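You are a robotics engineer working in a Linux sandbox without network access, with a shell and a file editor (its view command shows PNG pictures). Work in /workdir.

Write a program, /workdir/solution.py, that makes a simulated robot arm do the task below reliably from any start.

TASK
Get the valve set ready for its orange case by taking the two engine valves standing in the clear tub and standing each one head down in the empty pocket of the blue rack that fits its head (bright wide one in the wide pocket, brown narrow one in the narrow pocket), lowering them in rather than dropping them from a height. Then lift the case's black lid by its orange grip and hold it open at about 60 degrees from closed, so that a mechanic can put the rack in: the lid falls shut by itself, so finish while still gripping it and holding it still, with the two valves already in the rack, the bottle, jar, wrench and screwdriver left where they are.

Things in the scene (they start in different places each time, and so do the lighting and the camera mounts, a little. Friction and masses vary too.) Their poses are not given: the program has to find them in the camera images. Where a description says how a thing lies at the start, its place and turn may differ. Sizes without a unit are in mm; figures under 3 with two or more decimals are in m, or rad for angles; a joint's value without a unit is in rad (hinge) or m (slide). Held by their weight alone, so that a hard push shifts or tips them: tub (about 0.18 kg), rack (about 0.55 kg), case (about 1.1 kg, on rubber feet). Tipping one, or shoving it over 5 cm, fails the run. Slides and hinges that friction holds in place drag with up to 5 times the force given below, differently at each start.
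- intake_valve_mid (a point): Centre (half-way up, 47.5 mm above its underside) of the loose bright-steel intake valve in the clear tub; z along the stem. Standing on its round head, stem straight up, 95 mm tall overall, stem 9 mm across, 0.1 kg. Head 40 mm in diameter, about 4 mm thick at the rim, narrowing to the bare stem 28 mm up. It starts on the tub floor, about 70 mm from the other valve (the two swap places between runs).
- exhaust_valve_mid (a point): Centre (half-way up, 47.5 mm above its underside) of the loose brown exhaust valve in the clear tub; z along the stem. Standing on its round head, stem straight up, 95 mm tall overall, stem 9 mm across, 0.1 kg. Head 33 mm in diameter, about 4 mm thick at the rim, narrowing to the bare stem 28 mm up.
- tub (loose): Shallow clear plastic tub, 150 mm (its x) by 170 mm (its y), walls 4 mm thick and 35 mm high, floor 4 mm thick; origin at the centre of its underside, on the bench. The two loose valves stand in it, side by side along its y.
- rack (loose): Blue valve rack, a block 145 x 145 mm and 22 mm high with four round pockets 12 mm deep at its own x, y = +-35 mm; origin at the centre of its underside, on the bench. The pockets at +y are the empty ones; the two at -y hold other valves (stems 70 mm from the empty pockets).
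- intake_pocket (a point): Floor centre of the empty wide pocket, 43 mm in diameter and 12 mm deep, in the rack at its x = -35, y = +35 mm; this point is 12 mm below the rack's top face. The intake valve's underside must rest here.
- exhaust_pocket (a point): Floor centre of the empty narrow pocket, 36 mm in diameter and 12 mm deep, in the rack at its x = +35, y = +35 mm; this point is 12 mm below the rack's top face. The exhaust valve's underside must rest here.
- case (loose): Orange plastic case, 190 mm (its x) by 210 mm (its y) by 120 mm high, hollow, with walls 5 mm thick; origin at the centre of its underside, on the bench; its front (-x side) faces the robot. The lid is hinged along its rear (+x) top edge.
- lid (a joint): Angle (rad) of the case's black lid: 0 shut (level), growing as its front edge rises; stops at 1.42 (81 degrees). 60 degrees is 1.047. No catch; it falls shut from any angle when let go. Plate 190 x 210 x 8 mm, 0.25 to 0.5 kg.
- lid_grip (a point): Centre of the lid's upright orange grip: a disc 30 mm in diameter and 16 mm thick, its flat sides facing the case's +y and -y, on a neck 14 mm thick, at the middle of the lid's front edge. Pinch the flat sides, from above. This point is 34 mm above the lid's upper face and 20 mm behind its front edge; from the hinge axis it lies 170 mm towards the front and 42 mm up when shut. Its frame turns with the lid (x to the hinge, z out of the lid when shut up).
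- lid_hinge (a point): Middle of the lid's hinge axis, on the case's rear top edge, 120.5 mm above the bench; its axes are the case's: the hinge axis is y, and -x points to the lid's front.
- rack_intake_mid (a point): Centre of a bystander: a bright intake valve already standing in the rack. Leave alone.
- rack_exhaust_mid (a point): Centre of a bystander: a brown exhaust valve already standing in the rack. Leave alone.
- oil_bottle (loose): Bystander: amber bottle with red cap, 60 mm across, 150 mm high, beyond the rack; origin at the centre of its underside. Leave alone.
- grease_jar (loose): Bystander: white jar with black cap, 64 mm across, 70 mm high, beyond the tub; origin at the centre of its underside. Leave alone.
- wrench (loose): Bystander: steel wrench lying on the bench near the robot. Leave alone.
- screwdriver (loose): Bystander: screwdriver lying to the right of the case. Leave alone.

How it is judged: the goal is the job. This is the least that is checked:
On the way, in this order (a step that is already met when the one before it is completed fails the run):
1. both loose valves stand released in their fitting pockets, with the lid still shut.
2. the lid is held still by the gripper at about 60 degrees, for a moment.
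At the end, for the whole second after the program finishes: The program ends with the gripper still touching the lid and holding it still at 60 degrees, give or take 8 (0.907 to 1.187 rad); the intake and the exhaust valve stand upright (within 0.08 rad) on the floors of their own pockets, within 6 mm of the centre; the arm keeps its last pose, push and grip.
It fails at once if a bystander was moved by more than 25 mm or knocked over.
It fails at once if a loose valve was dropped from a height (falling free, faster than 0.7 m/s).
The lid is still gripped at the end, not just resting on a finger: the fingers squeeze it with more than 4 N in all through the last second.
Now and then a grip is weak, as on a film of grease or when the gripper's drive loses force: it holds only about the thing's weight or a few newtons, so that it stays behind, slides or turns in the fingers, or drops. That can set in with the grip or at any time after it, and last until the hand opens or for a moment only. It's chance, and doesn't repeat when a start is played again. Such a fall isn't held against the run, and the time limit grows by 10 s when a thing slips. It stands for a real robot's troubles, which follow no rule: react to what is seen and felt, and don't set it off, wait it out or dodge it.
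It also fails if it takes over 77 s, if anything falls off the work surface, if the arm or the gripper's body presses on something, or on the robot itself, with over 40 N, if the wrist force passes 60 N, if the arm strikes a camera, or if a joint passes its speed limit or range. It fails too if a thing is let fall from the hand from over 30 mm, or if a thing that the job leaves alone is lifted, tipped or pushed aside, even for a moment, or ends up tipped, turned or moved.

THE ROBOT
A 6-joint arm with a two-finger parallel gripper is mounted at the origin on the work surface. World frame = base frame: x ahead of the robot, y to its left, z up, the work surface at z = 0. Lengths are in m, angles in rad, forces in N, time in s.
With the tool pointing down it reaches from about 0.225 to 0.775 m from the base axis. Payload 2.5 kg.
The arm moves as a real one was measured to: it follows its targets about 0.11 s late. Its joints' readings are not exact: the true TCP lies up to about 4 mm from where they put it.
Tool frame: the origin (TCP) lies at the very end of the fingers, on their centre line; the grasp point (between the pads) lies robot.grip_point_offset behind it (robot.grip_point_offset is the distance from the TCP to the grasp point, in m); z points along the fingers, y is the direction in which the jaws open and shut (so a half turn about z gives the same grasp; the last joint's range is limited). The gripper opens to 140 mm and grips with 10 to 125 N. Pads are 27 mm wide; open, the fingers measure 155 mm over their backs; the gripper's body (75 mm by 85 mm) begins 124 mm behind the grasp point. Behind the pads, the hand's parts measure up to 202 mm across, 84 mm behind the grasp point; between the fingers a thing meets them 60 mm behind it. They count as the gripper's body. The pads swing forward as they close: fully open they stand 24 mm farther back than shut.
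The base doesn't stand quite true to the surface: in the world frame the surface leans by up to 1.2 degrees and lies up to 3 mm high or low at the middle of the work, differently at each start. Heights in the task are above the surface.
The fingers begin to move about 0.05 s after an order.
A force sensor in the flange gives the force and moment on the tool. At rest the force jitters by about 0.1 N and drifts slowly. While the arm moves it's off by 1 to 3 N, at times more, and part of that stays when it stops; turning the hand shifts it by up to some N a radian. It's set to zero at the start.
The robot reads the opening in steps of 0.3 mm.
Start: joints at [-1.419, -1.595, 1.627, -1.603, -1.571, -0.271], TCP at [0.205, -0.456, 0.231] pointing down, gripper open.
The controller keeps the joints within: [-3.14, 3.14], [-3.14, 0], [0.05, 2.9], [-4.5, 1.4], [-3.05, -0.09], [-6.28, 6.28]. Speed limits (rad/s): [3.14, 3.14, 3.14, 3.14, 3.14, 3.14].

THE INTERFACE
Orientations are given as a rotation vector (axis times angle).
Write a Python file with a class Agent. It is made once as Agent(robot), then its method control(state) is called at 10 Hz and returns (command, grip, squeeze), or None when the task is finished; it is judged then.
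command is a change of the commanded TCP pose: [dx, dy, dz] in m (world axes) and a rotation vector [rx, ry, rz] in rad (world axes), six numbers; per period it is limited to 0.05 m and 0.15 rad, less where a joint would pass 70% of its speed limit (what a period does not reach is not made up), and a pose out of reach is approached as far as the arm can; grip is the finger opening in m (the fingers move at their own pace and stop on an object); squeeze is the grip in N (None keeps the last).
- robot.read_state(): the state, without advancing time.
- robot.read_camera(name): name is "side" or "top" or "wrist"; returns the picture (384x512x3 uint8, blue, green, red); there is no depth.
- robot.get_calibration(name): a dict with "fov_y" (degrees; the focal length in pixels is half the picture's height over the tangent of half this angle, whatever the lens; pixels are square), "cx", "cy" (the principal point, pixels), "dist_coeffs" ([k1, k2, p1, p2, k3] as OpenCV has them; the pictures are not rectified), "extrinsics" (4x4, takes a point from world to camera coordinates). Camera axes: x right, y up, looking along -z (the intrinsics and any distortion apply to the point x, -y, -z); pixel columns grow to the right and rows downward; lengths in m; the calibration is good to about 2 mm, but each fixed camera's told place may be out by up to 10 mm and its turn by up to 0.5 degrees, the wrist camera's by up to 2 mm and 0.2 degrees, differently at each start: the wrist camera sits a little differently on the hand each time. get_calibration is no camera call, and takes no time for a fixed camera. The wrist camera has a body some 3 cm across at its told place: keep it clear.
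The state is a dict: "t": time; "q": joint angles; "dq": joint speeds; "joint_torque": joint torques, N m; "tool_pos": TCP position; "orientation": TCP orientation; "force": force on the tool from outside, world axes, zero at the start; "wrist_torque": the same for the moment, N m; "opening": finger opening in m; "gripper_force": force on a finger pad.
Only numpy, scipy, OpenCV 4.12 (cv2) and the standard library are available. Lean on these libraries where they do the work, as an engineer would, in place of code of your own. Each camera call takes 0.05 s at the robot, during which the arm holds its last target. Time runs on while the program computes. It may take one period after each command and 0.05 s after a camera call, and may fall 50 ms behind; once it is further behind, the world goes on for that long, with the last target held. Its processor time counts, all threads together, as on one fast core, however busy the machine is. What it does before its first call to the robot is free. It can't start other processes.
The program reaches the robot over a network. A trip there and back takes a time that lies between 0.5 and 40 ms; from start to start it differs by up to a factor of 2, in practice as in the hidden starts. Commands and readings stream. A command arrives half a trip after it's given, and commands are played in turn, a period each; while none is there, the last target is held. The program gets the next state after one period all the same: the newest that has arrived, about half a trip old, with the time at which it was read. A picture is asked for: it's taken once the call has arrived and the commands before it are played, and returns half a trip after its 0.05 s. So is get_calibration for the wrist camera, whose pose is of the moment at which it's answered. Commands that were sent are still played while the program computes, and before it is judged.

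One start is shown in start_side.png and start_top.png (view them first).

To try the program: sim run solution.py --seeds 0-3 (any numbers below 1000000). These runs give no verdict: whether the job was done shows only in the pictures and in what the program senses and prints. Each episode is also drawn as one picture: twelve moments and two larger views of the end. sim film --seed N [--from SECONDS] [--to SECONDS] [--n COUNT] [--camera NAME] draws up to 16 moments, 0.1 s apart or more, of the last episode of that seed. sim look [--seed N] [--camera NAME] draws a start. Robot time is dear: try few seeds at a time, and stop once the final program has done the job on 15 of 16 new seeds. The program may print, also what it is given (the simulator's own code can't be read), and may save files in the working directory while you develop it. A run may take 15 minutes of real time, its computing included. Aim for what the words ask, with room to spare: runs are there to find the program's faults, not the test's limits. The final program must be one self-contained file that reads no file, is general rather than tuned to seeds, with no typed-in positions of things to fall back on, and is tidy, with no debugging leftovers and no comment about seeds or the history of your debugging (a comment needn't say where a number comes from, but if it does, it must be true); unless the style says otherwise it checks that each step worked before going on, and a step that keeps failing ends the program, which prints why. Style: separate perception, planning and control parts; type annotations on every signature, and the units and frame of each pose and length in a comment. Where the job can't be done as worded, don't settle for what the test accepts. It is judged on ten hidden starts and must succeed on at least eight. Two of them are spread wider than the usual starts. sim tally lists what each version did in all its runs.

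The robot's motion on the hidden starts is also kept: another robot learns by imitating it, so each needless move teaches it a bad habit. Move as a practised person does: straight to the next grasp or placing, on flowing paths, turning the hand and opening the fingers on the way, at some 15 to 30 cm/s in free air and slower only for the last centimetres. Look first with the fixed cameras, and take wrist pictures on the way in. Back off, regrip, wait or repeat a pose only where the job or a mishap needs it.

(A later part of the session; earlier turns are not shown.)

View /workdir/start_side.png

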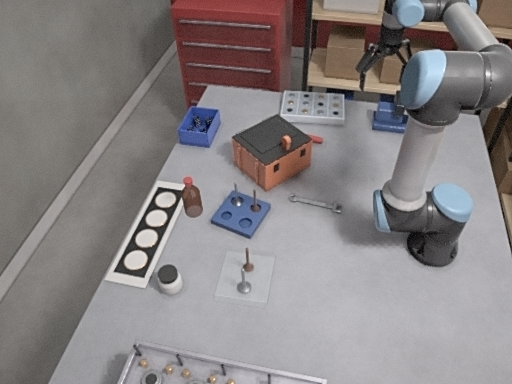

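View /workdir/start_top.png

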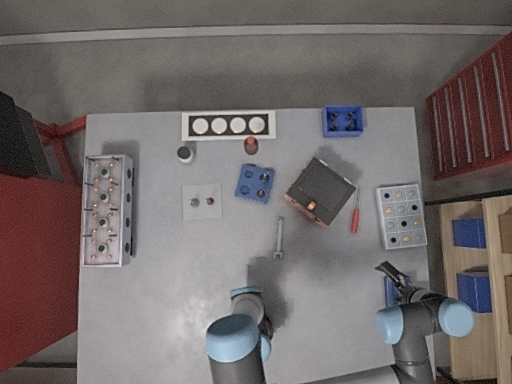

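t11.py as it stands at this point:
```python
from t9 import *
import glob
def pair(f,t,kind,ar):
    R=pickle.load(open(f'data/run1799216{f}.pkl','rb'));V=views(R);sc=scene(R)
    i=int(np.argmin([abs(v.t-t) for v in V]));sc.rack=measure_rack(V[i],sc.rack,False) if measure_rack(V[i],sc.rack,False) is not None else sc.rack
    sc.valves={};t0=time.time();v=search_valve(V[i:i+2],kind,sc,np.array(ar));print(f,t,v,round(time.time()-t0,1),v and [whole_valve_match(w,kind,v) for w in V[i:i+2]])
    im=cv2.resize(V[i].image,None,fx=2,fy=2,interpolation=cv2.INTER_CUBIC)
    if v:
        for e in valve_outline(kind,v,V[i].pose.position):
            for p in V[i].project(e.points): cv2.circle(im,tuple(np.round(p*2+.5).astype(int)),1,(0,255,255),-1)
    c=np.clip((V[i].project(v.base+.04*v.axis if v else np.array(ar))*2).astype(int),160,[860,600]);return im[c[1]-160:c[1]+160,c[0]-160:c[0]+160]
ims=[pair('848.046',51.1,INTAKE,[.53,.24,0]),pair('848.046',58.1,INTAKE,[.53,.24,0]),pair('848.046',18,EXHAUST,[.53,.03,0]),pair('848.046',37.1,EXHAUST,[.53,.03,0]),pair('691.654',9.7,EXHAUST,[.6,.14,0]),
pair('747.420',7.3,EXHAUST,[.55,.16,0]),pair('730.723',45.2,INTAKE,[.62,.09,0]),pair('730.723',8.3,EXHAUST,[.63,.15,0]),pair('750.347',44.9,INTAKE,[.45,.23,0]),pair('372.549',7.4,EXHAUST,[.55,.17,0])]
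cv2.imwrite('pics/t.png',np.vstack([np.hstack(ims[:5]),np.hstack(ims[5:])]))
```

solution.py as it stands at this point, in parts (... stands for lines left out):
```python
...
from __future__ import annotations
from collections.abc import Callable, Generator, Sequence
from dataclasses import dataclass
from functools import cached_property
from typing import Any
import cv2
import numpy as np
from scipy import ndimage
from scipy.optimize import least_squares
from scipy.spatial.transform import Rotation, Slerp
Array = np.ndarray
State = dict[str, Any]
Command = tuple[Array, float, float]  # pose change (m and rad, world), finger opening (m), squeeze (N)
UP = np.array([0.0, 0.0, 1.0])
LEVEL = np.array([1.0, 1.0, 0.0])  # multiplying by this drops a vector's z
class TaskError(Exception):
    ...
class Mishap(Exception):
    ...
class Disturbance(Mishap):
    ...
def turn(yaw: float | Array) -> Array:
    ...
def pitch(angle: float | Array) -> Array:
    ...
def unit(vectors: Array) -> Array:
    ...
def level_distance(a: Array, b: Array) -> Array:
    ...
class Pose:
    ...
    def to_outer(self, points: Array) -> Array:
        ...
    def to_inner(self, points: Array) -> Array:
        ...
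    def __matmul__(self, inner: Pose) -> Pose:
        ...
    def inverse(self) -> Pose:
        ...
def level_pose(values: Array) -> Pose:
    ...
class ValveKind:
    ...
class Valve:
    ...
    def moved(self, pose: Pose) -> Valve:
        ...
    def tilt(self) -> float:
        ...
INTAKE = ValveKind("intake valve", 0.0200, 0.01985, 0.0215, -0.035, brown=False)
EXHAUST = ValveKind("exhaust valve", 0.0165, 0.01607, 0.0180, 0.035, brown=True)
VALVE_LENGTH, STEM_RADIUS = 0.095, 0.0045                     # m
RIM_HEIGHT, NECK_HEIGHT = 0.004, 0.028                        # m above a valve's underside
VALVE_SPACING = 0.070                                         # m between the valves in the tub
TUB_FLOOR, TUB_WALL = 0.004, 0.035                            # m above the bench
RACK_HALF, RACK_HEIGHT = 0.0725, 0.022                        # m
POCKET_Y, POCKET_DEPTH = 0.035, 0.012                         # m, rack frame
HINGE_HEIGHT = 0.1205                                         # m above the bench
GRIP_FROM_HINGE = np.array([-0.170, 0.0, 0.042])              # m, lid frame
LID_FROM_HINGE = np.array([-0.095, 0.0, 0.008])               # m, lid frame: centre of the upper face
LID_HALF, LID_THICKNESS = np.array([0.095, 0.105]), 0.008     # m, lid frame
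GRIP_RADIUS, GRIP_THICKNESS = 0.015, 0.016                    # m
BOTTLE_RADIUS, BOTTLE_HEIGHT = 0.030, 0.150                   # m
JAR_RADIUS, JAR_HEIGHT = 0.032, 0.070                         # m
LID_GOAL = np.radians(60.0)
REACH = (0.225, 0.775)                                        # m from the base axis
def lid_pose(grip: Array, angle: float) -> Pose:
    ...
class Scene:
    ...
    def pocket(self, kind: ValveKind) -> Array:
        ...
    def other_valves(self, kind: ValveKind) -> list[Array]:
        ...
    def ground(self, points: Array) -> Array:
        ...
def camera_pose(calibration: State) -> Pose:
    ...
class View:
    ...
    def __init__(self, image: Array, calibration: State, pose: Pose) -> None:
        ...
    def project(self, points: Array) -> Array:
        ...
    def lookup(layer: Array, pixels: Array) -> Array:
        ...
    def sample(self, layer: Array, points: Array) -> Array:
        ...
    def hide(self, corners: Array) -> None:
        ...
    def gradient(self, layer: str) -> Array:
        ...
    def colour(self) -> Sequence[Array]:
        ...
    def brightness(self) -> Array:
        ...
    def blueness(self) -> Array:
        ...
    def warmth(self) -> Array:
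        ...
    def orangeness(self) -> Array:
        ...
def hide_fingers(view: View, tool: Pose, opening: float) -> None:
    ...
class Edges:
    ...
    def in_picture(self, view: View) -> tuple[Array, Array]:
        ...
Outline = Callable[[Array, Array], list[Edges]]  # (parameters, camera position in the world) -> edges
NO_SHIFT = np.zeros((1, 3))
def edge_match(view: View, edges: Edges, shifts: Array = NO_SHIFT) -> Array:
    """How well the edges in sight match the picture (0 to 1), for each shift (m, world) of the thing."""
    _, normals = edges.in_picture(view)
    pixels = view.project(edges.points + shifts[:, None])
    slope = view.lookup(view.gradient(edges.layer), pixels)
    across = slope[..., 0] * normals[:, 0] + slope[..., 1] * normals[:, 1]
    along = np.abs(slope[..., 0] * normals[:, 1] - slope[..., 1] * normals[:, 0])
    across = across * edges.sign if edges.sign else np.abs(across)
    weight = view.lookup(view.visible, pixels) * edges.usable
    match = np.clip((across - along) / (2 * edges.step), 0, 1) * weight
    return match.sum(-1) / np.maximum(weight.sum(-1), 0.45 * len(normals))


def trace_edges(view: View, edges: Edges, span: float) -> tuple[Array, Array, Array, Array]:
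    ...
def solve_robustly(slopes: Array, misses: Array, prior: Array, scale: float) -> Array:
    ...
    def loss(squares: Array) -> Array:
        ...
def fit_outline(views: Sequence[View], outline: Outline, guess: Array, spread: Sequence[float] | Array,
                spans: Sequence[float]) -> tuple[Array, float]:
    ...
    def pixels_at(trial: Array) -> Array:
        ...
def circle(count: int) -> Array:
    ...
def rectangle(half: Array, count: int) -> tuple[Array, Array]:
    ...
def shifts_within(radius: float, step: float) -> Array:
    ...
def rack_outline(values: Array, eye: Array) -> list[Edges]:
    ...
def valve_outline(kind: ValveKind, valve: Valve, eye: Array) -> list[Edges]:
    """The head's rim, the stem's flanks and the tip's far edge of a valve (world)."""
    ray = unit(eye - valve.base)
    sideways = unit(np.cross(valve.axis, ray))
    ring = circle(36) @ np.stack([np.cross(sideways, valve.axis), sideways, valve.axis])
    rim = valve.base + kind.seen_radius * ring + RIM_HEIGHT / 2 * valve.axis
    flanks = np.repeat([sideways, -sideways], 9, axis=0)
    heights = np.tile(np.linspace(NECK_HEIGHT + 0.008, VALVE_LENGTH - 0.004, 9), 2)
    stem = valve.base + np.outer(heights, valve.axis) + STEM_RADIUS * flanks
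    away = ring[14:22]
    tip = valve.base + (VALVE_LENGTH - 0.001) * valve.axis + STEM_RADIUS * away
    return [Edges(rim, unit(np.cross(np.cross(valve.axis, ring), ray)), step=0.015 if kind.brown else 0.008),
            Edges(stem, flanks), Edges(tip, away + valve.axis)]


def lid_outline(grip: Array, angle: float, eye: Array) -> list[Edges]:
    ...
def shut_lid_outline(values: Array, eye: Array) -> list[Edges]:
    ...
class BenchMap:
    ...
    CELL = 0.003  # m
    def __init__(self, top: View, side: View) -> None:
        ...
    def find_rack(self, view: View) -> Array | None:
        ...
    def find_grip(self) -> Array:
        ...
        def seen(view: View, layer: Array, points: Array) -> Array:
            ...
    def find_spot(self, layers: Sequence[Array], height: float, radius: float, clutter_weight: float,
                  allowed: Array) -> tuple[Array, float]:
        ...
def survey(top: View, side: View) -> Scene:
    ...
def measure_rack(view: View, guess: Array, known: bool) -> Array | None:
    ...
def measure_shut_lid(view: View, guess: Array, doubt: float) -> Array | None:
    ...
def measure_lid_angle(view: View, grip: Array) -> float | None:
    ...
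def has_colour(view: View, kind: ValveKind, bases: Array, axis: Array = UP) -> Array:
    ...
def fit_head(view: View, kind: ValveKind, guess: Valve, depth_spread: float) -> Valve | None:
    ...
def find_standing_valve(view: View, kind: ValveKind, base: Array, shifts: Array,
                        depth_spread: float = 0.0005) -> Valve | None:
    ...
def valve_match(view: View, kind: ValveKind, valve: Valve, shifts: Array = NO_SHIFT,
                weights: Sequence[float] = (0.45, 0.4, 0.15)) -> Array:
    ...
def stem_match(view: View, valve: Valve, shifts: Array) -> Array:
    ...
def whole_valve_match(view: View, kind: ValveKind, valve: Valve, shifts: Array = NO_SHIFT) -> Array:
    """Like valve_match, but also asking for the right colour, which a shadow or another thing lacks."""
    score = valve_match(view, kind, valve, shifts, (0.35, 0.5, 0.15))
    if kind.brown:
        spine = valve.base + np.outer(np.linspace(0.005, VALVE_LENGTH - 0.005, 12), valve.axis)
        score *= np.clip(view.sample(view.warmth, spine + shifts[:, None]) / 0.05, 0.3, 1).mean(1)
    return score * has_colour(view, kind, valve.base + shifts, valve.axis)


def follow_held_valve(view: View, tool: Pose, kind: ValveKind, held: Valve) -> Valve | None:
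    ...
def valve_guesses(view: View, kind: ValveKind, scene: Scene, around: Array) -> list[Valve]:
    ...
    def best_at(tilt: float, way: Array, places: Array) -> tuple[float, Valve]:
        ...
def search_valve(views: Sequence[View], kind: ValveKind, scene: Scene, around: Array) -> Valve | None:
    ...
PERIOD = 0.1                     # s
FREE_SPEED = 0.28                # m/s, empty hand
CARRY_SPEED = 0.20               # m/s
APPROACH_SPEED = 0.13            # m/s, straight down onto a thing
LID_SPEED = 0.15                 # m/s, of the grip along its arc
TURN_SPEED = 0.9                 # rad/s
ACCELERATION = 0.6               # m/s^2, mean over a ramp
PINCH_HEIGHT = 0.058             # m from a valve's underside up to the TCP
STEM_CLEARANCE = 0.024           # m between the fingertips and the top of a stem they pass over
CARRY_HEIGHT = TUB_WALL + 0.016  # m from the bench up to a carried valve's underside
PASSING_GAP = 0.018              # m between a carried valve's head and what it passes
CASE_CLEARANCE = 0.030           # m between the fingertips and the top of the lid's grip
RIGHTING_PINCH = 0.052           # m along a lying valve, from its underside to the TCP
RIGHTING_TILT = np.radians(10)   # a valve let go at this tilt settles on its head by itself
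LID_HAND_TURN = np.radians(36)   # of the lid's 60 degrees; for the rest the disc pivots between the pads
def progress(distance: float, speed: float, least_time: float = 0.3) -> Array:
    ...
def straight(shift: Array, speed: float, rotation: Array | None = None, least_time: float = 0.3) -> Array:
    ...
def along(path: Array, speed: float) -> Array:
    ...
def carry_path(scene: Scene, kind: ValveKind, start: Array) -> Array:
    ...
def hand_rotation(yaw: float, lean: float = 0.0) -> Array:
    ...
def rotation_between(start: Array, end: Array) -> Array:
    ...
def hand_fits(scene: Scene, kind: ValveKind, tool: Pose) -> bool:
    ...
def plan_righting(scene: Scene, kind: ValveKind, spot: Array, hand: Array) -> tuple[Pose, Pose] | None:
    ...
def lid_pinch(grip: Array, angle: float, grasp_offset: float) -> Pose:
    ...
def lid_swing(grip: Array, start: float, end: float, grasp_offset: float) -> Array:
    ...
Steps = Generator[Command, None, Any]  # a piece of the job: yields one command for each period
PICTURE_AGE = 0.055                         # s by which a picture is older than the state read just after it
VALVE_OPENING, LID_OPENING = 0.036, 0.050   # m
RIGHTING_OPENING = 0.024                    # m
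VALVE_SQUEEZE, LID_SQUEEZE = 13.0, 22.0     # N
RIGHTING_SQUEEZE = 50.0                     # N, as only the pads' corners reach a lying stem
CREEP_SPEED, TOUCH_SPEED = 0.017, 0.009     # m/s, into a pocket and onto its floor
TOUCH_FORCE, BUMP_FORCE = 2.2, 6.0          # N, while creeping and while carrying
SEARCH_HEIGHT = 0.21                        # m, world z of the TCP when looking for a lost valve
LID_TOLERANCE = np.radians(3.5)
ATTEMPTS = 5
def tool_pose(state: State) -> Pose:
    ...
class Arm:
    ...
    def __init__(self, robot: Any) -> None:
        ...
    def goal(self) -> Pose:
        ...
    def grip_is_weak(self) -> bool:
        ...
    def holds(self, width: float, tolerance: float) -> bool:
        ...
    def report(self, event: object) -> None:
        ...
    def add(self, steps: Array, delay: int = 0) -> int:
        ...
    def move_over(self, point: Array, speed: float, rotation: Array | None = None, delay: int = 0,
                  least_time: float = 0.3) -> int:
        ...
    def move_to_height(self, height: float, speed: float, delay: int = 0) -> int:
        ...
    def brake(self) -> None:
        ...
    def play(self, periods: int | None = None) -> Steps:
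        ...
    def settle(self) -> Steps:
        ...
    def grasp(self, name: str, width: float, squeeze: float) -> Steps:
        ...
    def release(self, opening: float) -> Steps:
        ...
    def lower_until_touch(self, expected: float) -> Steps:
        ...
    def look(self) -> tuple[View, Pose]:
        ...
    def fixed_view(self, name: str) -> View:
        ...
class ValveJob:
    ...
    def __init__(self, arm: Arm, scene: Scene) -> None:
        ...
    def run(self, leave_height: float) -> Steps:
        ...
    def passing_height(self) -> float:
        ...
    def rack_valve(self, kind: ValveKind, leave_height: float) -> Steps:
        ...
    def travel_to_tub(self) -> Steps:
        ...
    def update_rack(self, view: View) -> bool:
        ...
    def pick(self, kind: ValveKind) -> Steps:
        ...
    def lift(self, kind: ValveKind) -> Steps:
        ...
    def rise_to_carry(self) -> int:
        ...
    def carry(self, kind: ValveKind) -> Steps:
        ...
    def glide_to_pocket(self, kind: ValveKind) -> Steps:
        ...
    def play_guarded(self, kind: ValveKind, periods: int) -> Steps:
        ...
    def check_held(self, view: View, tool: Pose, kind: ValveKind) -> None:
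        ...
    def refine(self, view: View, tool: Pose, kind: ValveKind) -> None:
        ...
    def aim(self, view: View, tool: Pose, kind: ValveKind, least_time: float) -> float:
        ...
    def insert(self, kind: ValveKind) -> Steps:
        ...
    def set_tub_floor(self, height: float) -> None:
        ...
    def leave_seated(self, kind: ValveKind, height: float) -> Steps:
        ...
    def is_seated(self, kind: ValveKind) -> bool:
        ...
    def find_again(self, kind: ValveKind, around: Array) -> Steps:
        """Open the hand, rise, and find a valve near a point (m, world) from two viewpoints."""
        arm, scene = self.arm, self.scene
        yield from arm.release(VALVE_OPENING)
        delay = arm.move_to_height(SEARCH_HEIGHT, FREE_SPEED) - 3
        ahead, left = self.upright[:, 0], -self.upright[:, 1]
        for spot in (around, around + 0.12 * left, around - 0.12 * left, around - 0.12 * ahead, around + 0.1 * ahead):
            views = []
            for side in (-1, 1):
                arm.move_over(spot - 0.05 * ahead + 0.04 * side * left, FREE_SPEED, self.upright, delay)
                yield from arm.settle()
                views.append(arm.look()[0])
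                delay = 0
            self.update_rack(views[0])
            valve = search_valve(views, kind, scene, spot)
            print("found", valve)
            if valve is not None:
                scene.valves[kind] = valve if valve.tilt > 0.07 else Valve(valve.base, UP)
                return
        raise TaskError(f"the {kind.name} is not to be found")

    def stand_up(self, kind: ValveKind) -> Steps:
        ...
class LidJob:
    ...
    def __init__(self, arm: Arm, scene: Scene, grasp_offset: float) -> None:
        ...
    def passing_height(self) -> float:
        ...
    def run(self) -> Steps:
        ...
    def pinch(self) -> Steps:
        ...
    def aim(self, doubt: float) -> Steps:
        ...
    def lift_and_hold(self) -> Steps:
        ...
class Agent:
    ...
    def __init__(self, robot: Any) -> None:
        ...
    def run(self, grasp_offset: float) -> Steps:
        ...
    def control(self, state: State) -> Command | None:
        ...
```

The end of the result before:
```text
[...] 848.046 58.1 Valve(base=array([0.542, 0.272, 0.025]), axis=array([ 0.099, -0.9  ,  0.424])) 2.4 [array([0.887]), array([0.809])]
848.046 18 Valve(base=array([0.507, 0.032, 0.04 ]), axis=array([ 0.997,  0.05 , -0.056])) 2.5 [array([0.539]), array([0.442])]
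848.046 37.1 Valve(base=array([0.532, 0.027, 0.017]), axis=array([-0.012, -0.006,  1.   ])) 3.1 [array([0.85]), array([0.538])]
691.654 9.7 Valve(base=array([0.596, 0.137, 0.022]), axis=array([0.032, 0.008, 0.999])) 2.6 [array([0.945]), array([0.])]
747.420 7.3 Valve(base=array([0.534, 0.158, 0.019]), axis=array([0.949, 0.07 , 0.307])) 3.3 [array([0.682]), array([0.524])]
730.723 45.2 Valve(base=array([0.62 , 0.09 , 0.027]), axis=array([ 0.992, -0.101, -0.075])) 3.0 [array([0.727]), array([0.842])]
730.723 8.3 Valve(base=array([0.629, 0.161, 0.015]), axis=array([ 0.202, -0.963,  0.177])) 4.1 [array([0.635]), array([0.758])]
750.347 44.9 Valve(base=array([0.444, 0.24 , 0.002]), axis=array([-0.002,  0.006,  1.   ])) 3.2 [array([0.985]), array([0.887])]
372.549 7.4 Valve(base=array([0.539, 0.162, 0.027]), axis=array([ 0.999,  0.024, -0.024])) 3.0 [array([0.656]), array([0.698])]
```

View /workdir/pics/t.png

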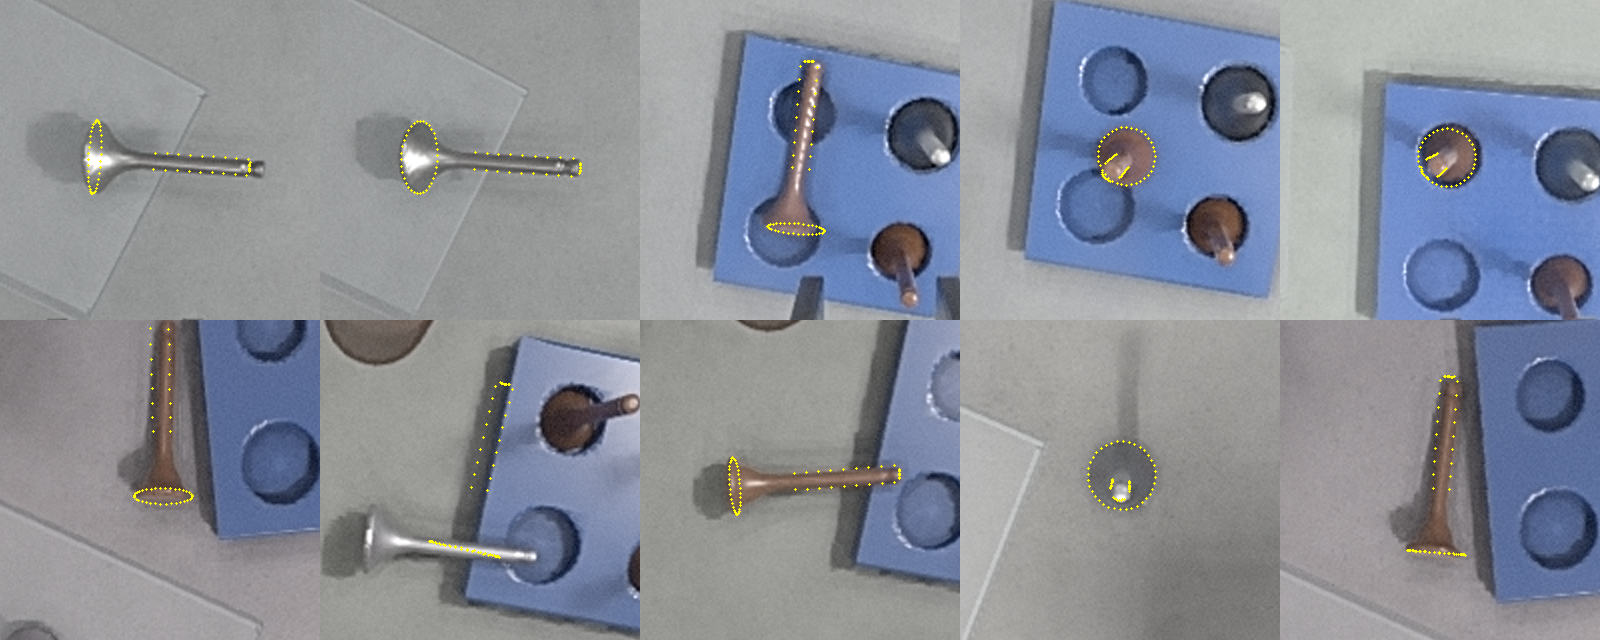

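```bash
cd /workdir; python3 - <<'E'
s=open('solution.py').read()
def rep(a,b):
    global s
    assert s.count(a)==1,(s.count(a),a)
    s=s.replace(a,b)
rep('''"""The head's rim, the stem's flanks and the tip's far edge of a valve (world)."""''','''"""The head's rim, the flanks and the tip's far edge of a valve (world); the flare only shows from the side."""''')
rep('''    flanks = np.repeat([sideways, -sideways], 9, axis=0)
    heights = np.tile(np.linspace(NECK_HEIGHT + 0.008, VALVE_LENGTH - 0.004, 9), 2)
    stem = valve.base + np.outer(heights, valve.axis) + STEM_RADIUS * flanks
''','''    heights = np.append(np.linspace(0.007, 0.022, 6), np.linspace(0.036, VALVE_LENGTH - 0.004, 9))
    flare = np.maximum(NECK_HEIGHT - heights, 0) / (NECK_HEIGHT - RIM_HEIGHT)
    radii = STEM_RADIUS + (kind.head_radius - STEM_RADIUS) * flare ** 2.5
    flanks = np.vstack([valve.base + np.outer(heights, valve.axis) + side * np.outer(radii, sideways) for side in (1, -1)])
    outward = np.vstack([side * sideways + np.outer(1.5 * flare ** 1.5, valve.axis) for side in (1, -1)])
    shows = np.tile((flare == 0) | (abs(valve.axis @ ray) < 0.65), 2)
''')
rep("Edges(stem, flanks), Edges(tip","Edges(flanks, outward, usable=shows), Edges(tip")
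rep("0.45 * len(normals))","0.45 * np.sum(np.ones(len(normals)) * edges.usable) + 1e-6)")
rep("return score * has_colour(view, kind, valve.base + shifts, valve.axis)","return score * np.where(has_colour(view, kind, valve.base + shifts, valve.axis), 1.0, 0.4)")
rep("spot - 0.05 * ahead + 0.04 * side * left","spot - (0.06 + 0.04 * side) * ahead + 0.05 * side * left")
open('solution.py','w').write(s)
E
python3 t11.py
mk(){ (cat solution.py rec.py; echo "FAULTS=lambda g:$1"; cat fault.py) > dev.py; }
mk "{['exhaust valve','intake valve'][g.integers(2)]:(int(g.integers(2,19)),int(g.integers(1,3)),.0012)}"; sim run dev.py --seeds 21-28 | grep -v -e drawn -e grip.\\[
```

View /workdir/pics/t.png

```text
848.046 51.1 Valve(base=array([0.542, 0.272, 0.024]), axis=array([ 0.1  , -0.898,  0.429])) 4.0 [array([0.79]), array([0.742])]
848.046 58.1 Valve(base=array([0.542, 0.272, 0.024]), axis=array([ 0.099, -0.901,  0.423])) 4.1 [array([0.879]), array([0.776])]
848.046 18 Valve(base=array([0.507, 0.034, 0.042]), axis=array([ 0.995,  0.013, -0.1  ])) 3.8 [array([0.631]), array([0.526])]
848.046 37.1 Valve(base=array([0.532, 0.027, 0.017]), axis=array([-0.012, -0.006,  1.   ])) 2.2 [array([0.85]), array([0.538])]
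691.654 9.7 Valve(base=array([0.596, 0.137, 0.022]), axis=array([0.032, 0.008, 0.999])) 2.2 [array([0.945]), array([0.13])]
747.420 7.3 Valve(base=array([0.534, 0.158, 0.015]), axis=array([0.95 , 0.062, 0.304])) 2.6 [array([0.594]), array([0.507])]
730.723 45.2 Valve(base=array([0.615, 0.153, 0.006]), axis=array([ 0.203, -0.445,  0.872])) 2.5 [array([0.747]), array([0.715])]
730.723 8.3 Valve(base=array([0.629, 0.163, 0.017]), axis=array([ 0.196, -0.98 ,  0.021])) 2.6 [array([0.581]), array([0.748])]
750.347 44.9 Valve(base=array([0.444, 0.24 , 0.002]), axis=array([-0.002,  0.006,  1.   ])) 3.1 [array([0.985]), array([0.887])]
372.549 7.4 Valve(base=array([0.538, 0.163, 0.026]), axis=array([ 1.   ,  0.003, -0.01 ])) 3.7 [array([0.644]), array([0.634])]
seed 21: ran (43.37 s, 4.98 s of it while the program computed)
  peaks (forces smoothed over 0.04 s; joint_speed as a share of its limit): {'wrist_N': 10.34, 'joint_speed': 0.41}
  printed:
    faults {'intake valve': (15, 1, 0.0012)}
    6.2 s: the exhaust valve did not come along firmly
    found Valve(base=array([0.5716, 0.2496, 0.0001]), axis=array([0.0214, 0.0098, 0.9997]))
    15.2 s: the exhaust valve has shifted between the pads
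    depth False 0.017775194463019867
    seated 0.5341845838339914
    23.1 s: the intake valve did not come along firmly
    found Valve(base=array([ 0.5749,  0.3138, -0.0006]), axis=array([0.0255, 0.0045, 0.9997]))
    32.7 s: the intake valve has shifted between the pads
    depth True 0.013399677388383949
    seated 0.8430384722444204
    angle 59.93321508580624
    data/run1799217134.726.pkl
seed 22: ran (43.22 s, 4.41 s of it while the program computed)
  peaks (forces smoothed over 0.04 s; joint_speed as a share of its limit): {'wrist_N': 11.2, 'joint_speed': 0.32}
  printed:
    faults {'exhaust valve': (18, 1, 0.0012)}
    inject exhaust valve 6.8
    6.9 s: the grip on the exhaust valve has loosened
    7.8 s: the exhaust valve is set down to be gripped anew
    found Valve(base=array([0.5326, 0.0415, 0.0159]), axis=array([0.0301, 0.0003, 0.9995]))
    15.4 s: the exhaust valve has shifted between the pads
    depth False 0.017241634397389197
    seated 0.632896696383607
    23.4 s: the intake valve did not come along firmly
    found Valve(base=array([ 0.5206,  0.3568, -0.0039]), axis=array([0.0309, 0.0015, 0.9995]))
    depth True 0.013897376129183944
    seated 0.8749776385164085
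    angle 60.203281657584824
    data/run1799217130.325.pkl
seed 23: ran (45.01 s, 5.55 s of it while the program computed)
  peaks (forces smoothed over 0.04 s; joint_speed as a share of its limit): {'wrist_N': 12.91, 'joint_speed': 0.26}
  printed:
    faults {'exhaust valve': (12, 2, 0.0012)}
    inject exhaust valve 6.3
    6.4 s: the grip on the exhaust valve has loosened
    8.5 s: the exhaust valve touched something
    10.8 s: the pocket can't be made out
    13.2 s: the pocket can't be made out
    14.7 s: the exhaust valve touched something
    16.3 s: the exhaust valve is set down to be gripped anew
    found Valve(base=array([ 0.5839, -0.0274,  0.0236]), axis=array([0.0743, 0.0111, 0.9972]))
    25.1 s: the pocket can't be made out
    27.5 s: the pocket can't be made out
    29.9 s: the pocket can't be made out
    32.2 s: the pocket can't be made out
    34.6 s: the pocket can't be made out
    36.6 s: the exhaust valve is set down to be gripped anew
    found Valve(base=array([ 0.6015, -0.0151,  0.0385]), axis=array([ 0.8176,  0.5402, -0.1995]))
    Stopped: the exhaust valve has fallen over where the hand can't stand it up
    data/run1799217133.368.pkl
seed 24: ran (19.07 s, 2.33 s of it while the program computed)
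  peaks (forces smoothed over 0.04 s; joint_speed as a share of its limit): {'wrist_N': 11.04, 'joint_speed': 0.3}
  printed:
    faults {'intake valve': (10, 2, 0.0012)}
    depth True 0.007927812842466575
    seated 0.8414943707568991
    inject intake valve 12.3
    12.4 s: the grip on the intake valve has loosened
    12.6 s: the intake valve slipped out of the fingers
    found Valve(base=array([0.5019, 0.2297, 0.0174]), axis=array([ 0.9084, -0.3187,  0.2706]))
    Stopped: the intake valve has fallen over where the hand can't stand it up
    data/run1799217093.317.pkl
seed 25: ran (41.36 s, 4.97 s of it while the program computed)
  peaks (forces smoothed over 0.04 s; joint_speed as a share of its limit): {'wrist_N': 21.9, 'joint_speed': 0.36}
  printed:
    faults {'intake valve': (17, 2, 0.0012)}
    6.3 s: the exhaust valve did not come along firmly
    found Valve(base=array([0.5619, 0.3184, 0.0003]), axis=array([0.0225, 0.0051, 0.9997]))
    depth True 0.012465206175922242
    seated 0.8366545903101809
    inject intake valve 22.6
    22.7 s: the grip on the intake valve has loosened
    23.6 s: the intake valve is set down to be gripped anew
    found Valve(base=array([0.4526, 0.058 , 0.0196]), axis=array([ 0.0359, -0.0002,  0.9994]))
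    depth True 0.014609028209836256
    seated 0.811054560957067
    angle 60.17535171882098
    data/run1799217161.664.pkl
seed 26: ran (33.52 s, 2.48 s of it while the program computed)
  peaks (forces smoothed over 0.04 s; joint_speed as a share of its limit): {'wrist_N': 40.92, 'joint_speed': 0.34}
  printed:
    faults {'exhaust valve': (3, 1, 0.0012)}
    inject exhaust valve 4.8
    5.8 s: the exhaust valve did not come along firmly
    found Valve(base=array([0.3737, 0.2315, 0.0001]), axis=array([0.0175, 0.0143, 0.9997]))
    depth True 0.012002863137765232
    seated 0.71520935203705
    23.1 s: the intake valve has shifted between the pads
    depth True 0.008053085624560197
    seated 0.9119868008993859
    angle 59.92441434721225
    data/run1799217188.022.pkl
seed 27: ran (33.87 s, 3.73 s of it while the program computed)
  peaks (forces smoothed over 0.04 s; joint_speed as a share of its limit): {'wrist_N': 19.69, 'joint_speed': 0.33}
  printed:
    faults {'intake valve': (16, 2, 0.0012)}
    depth True 0.008617565255612636
    seated 0.8090724254892468
    inject intake valve 14.2
    14.2 s: the grip on the intake valve has loosened
    15.1 s: the intake valve is set down to be gripped anew
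    found Valve(base=array([0.5025, 0.1632, 0.0228]), axis=array([-0.0031, -0.0103,  0.9999]))
    depth True 0.012494388536777729
    seated 0.8682755020604866
    angle 59.414227755545056
    data/run1799217192.379.pkl
seed 28: ran (31.11 s, 2.04 s of it while the program computed)
  peaks (forces smoothed over 0.04 s; joint_speed as a share of its limit): {'wrist_N': 13.44, 'joint_speed': 0.37}
  printed:
    faults {'exhaust valve': (4, 1, 0.0012)}
    inject exhaust valve 5.7
    5.9 s: the exhaust valve slipped out of the fingers
    found Valve(base=array([0.5548, 0.378 , 0.0051]), axis=array([-0.0067,  0.0017,  1.    ]))
    depth False 0.01769610273498258
    seated 0.7868542116517347
    depth True 0.009336022393952467
    seated 0.8770894325065434
    angle 59.44109776965206
    data/run1799217195.635.pkl
8 run
```

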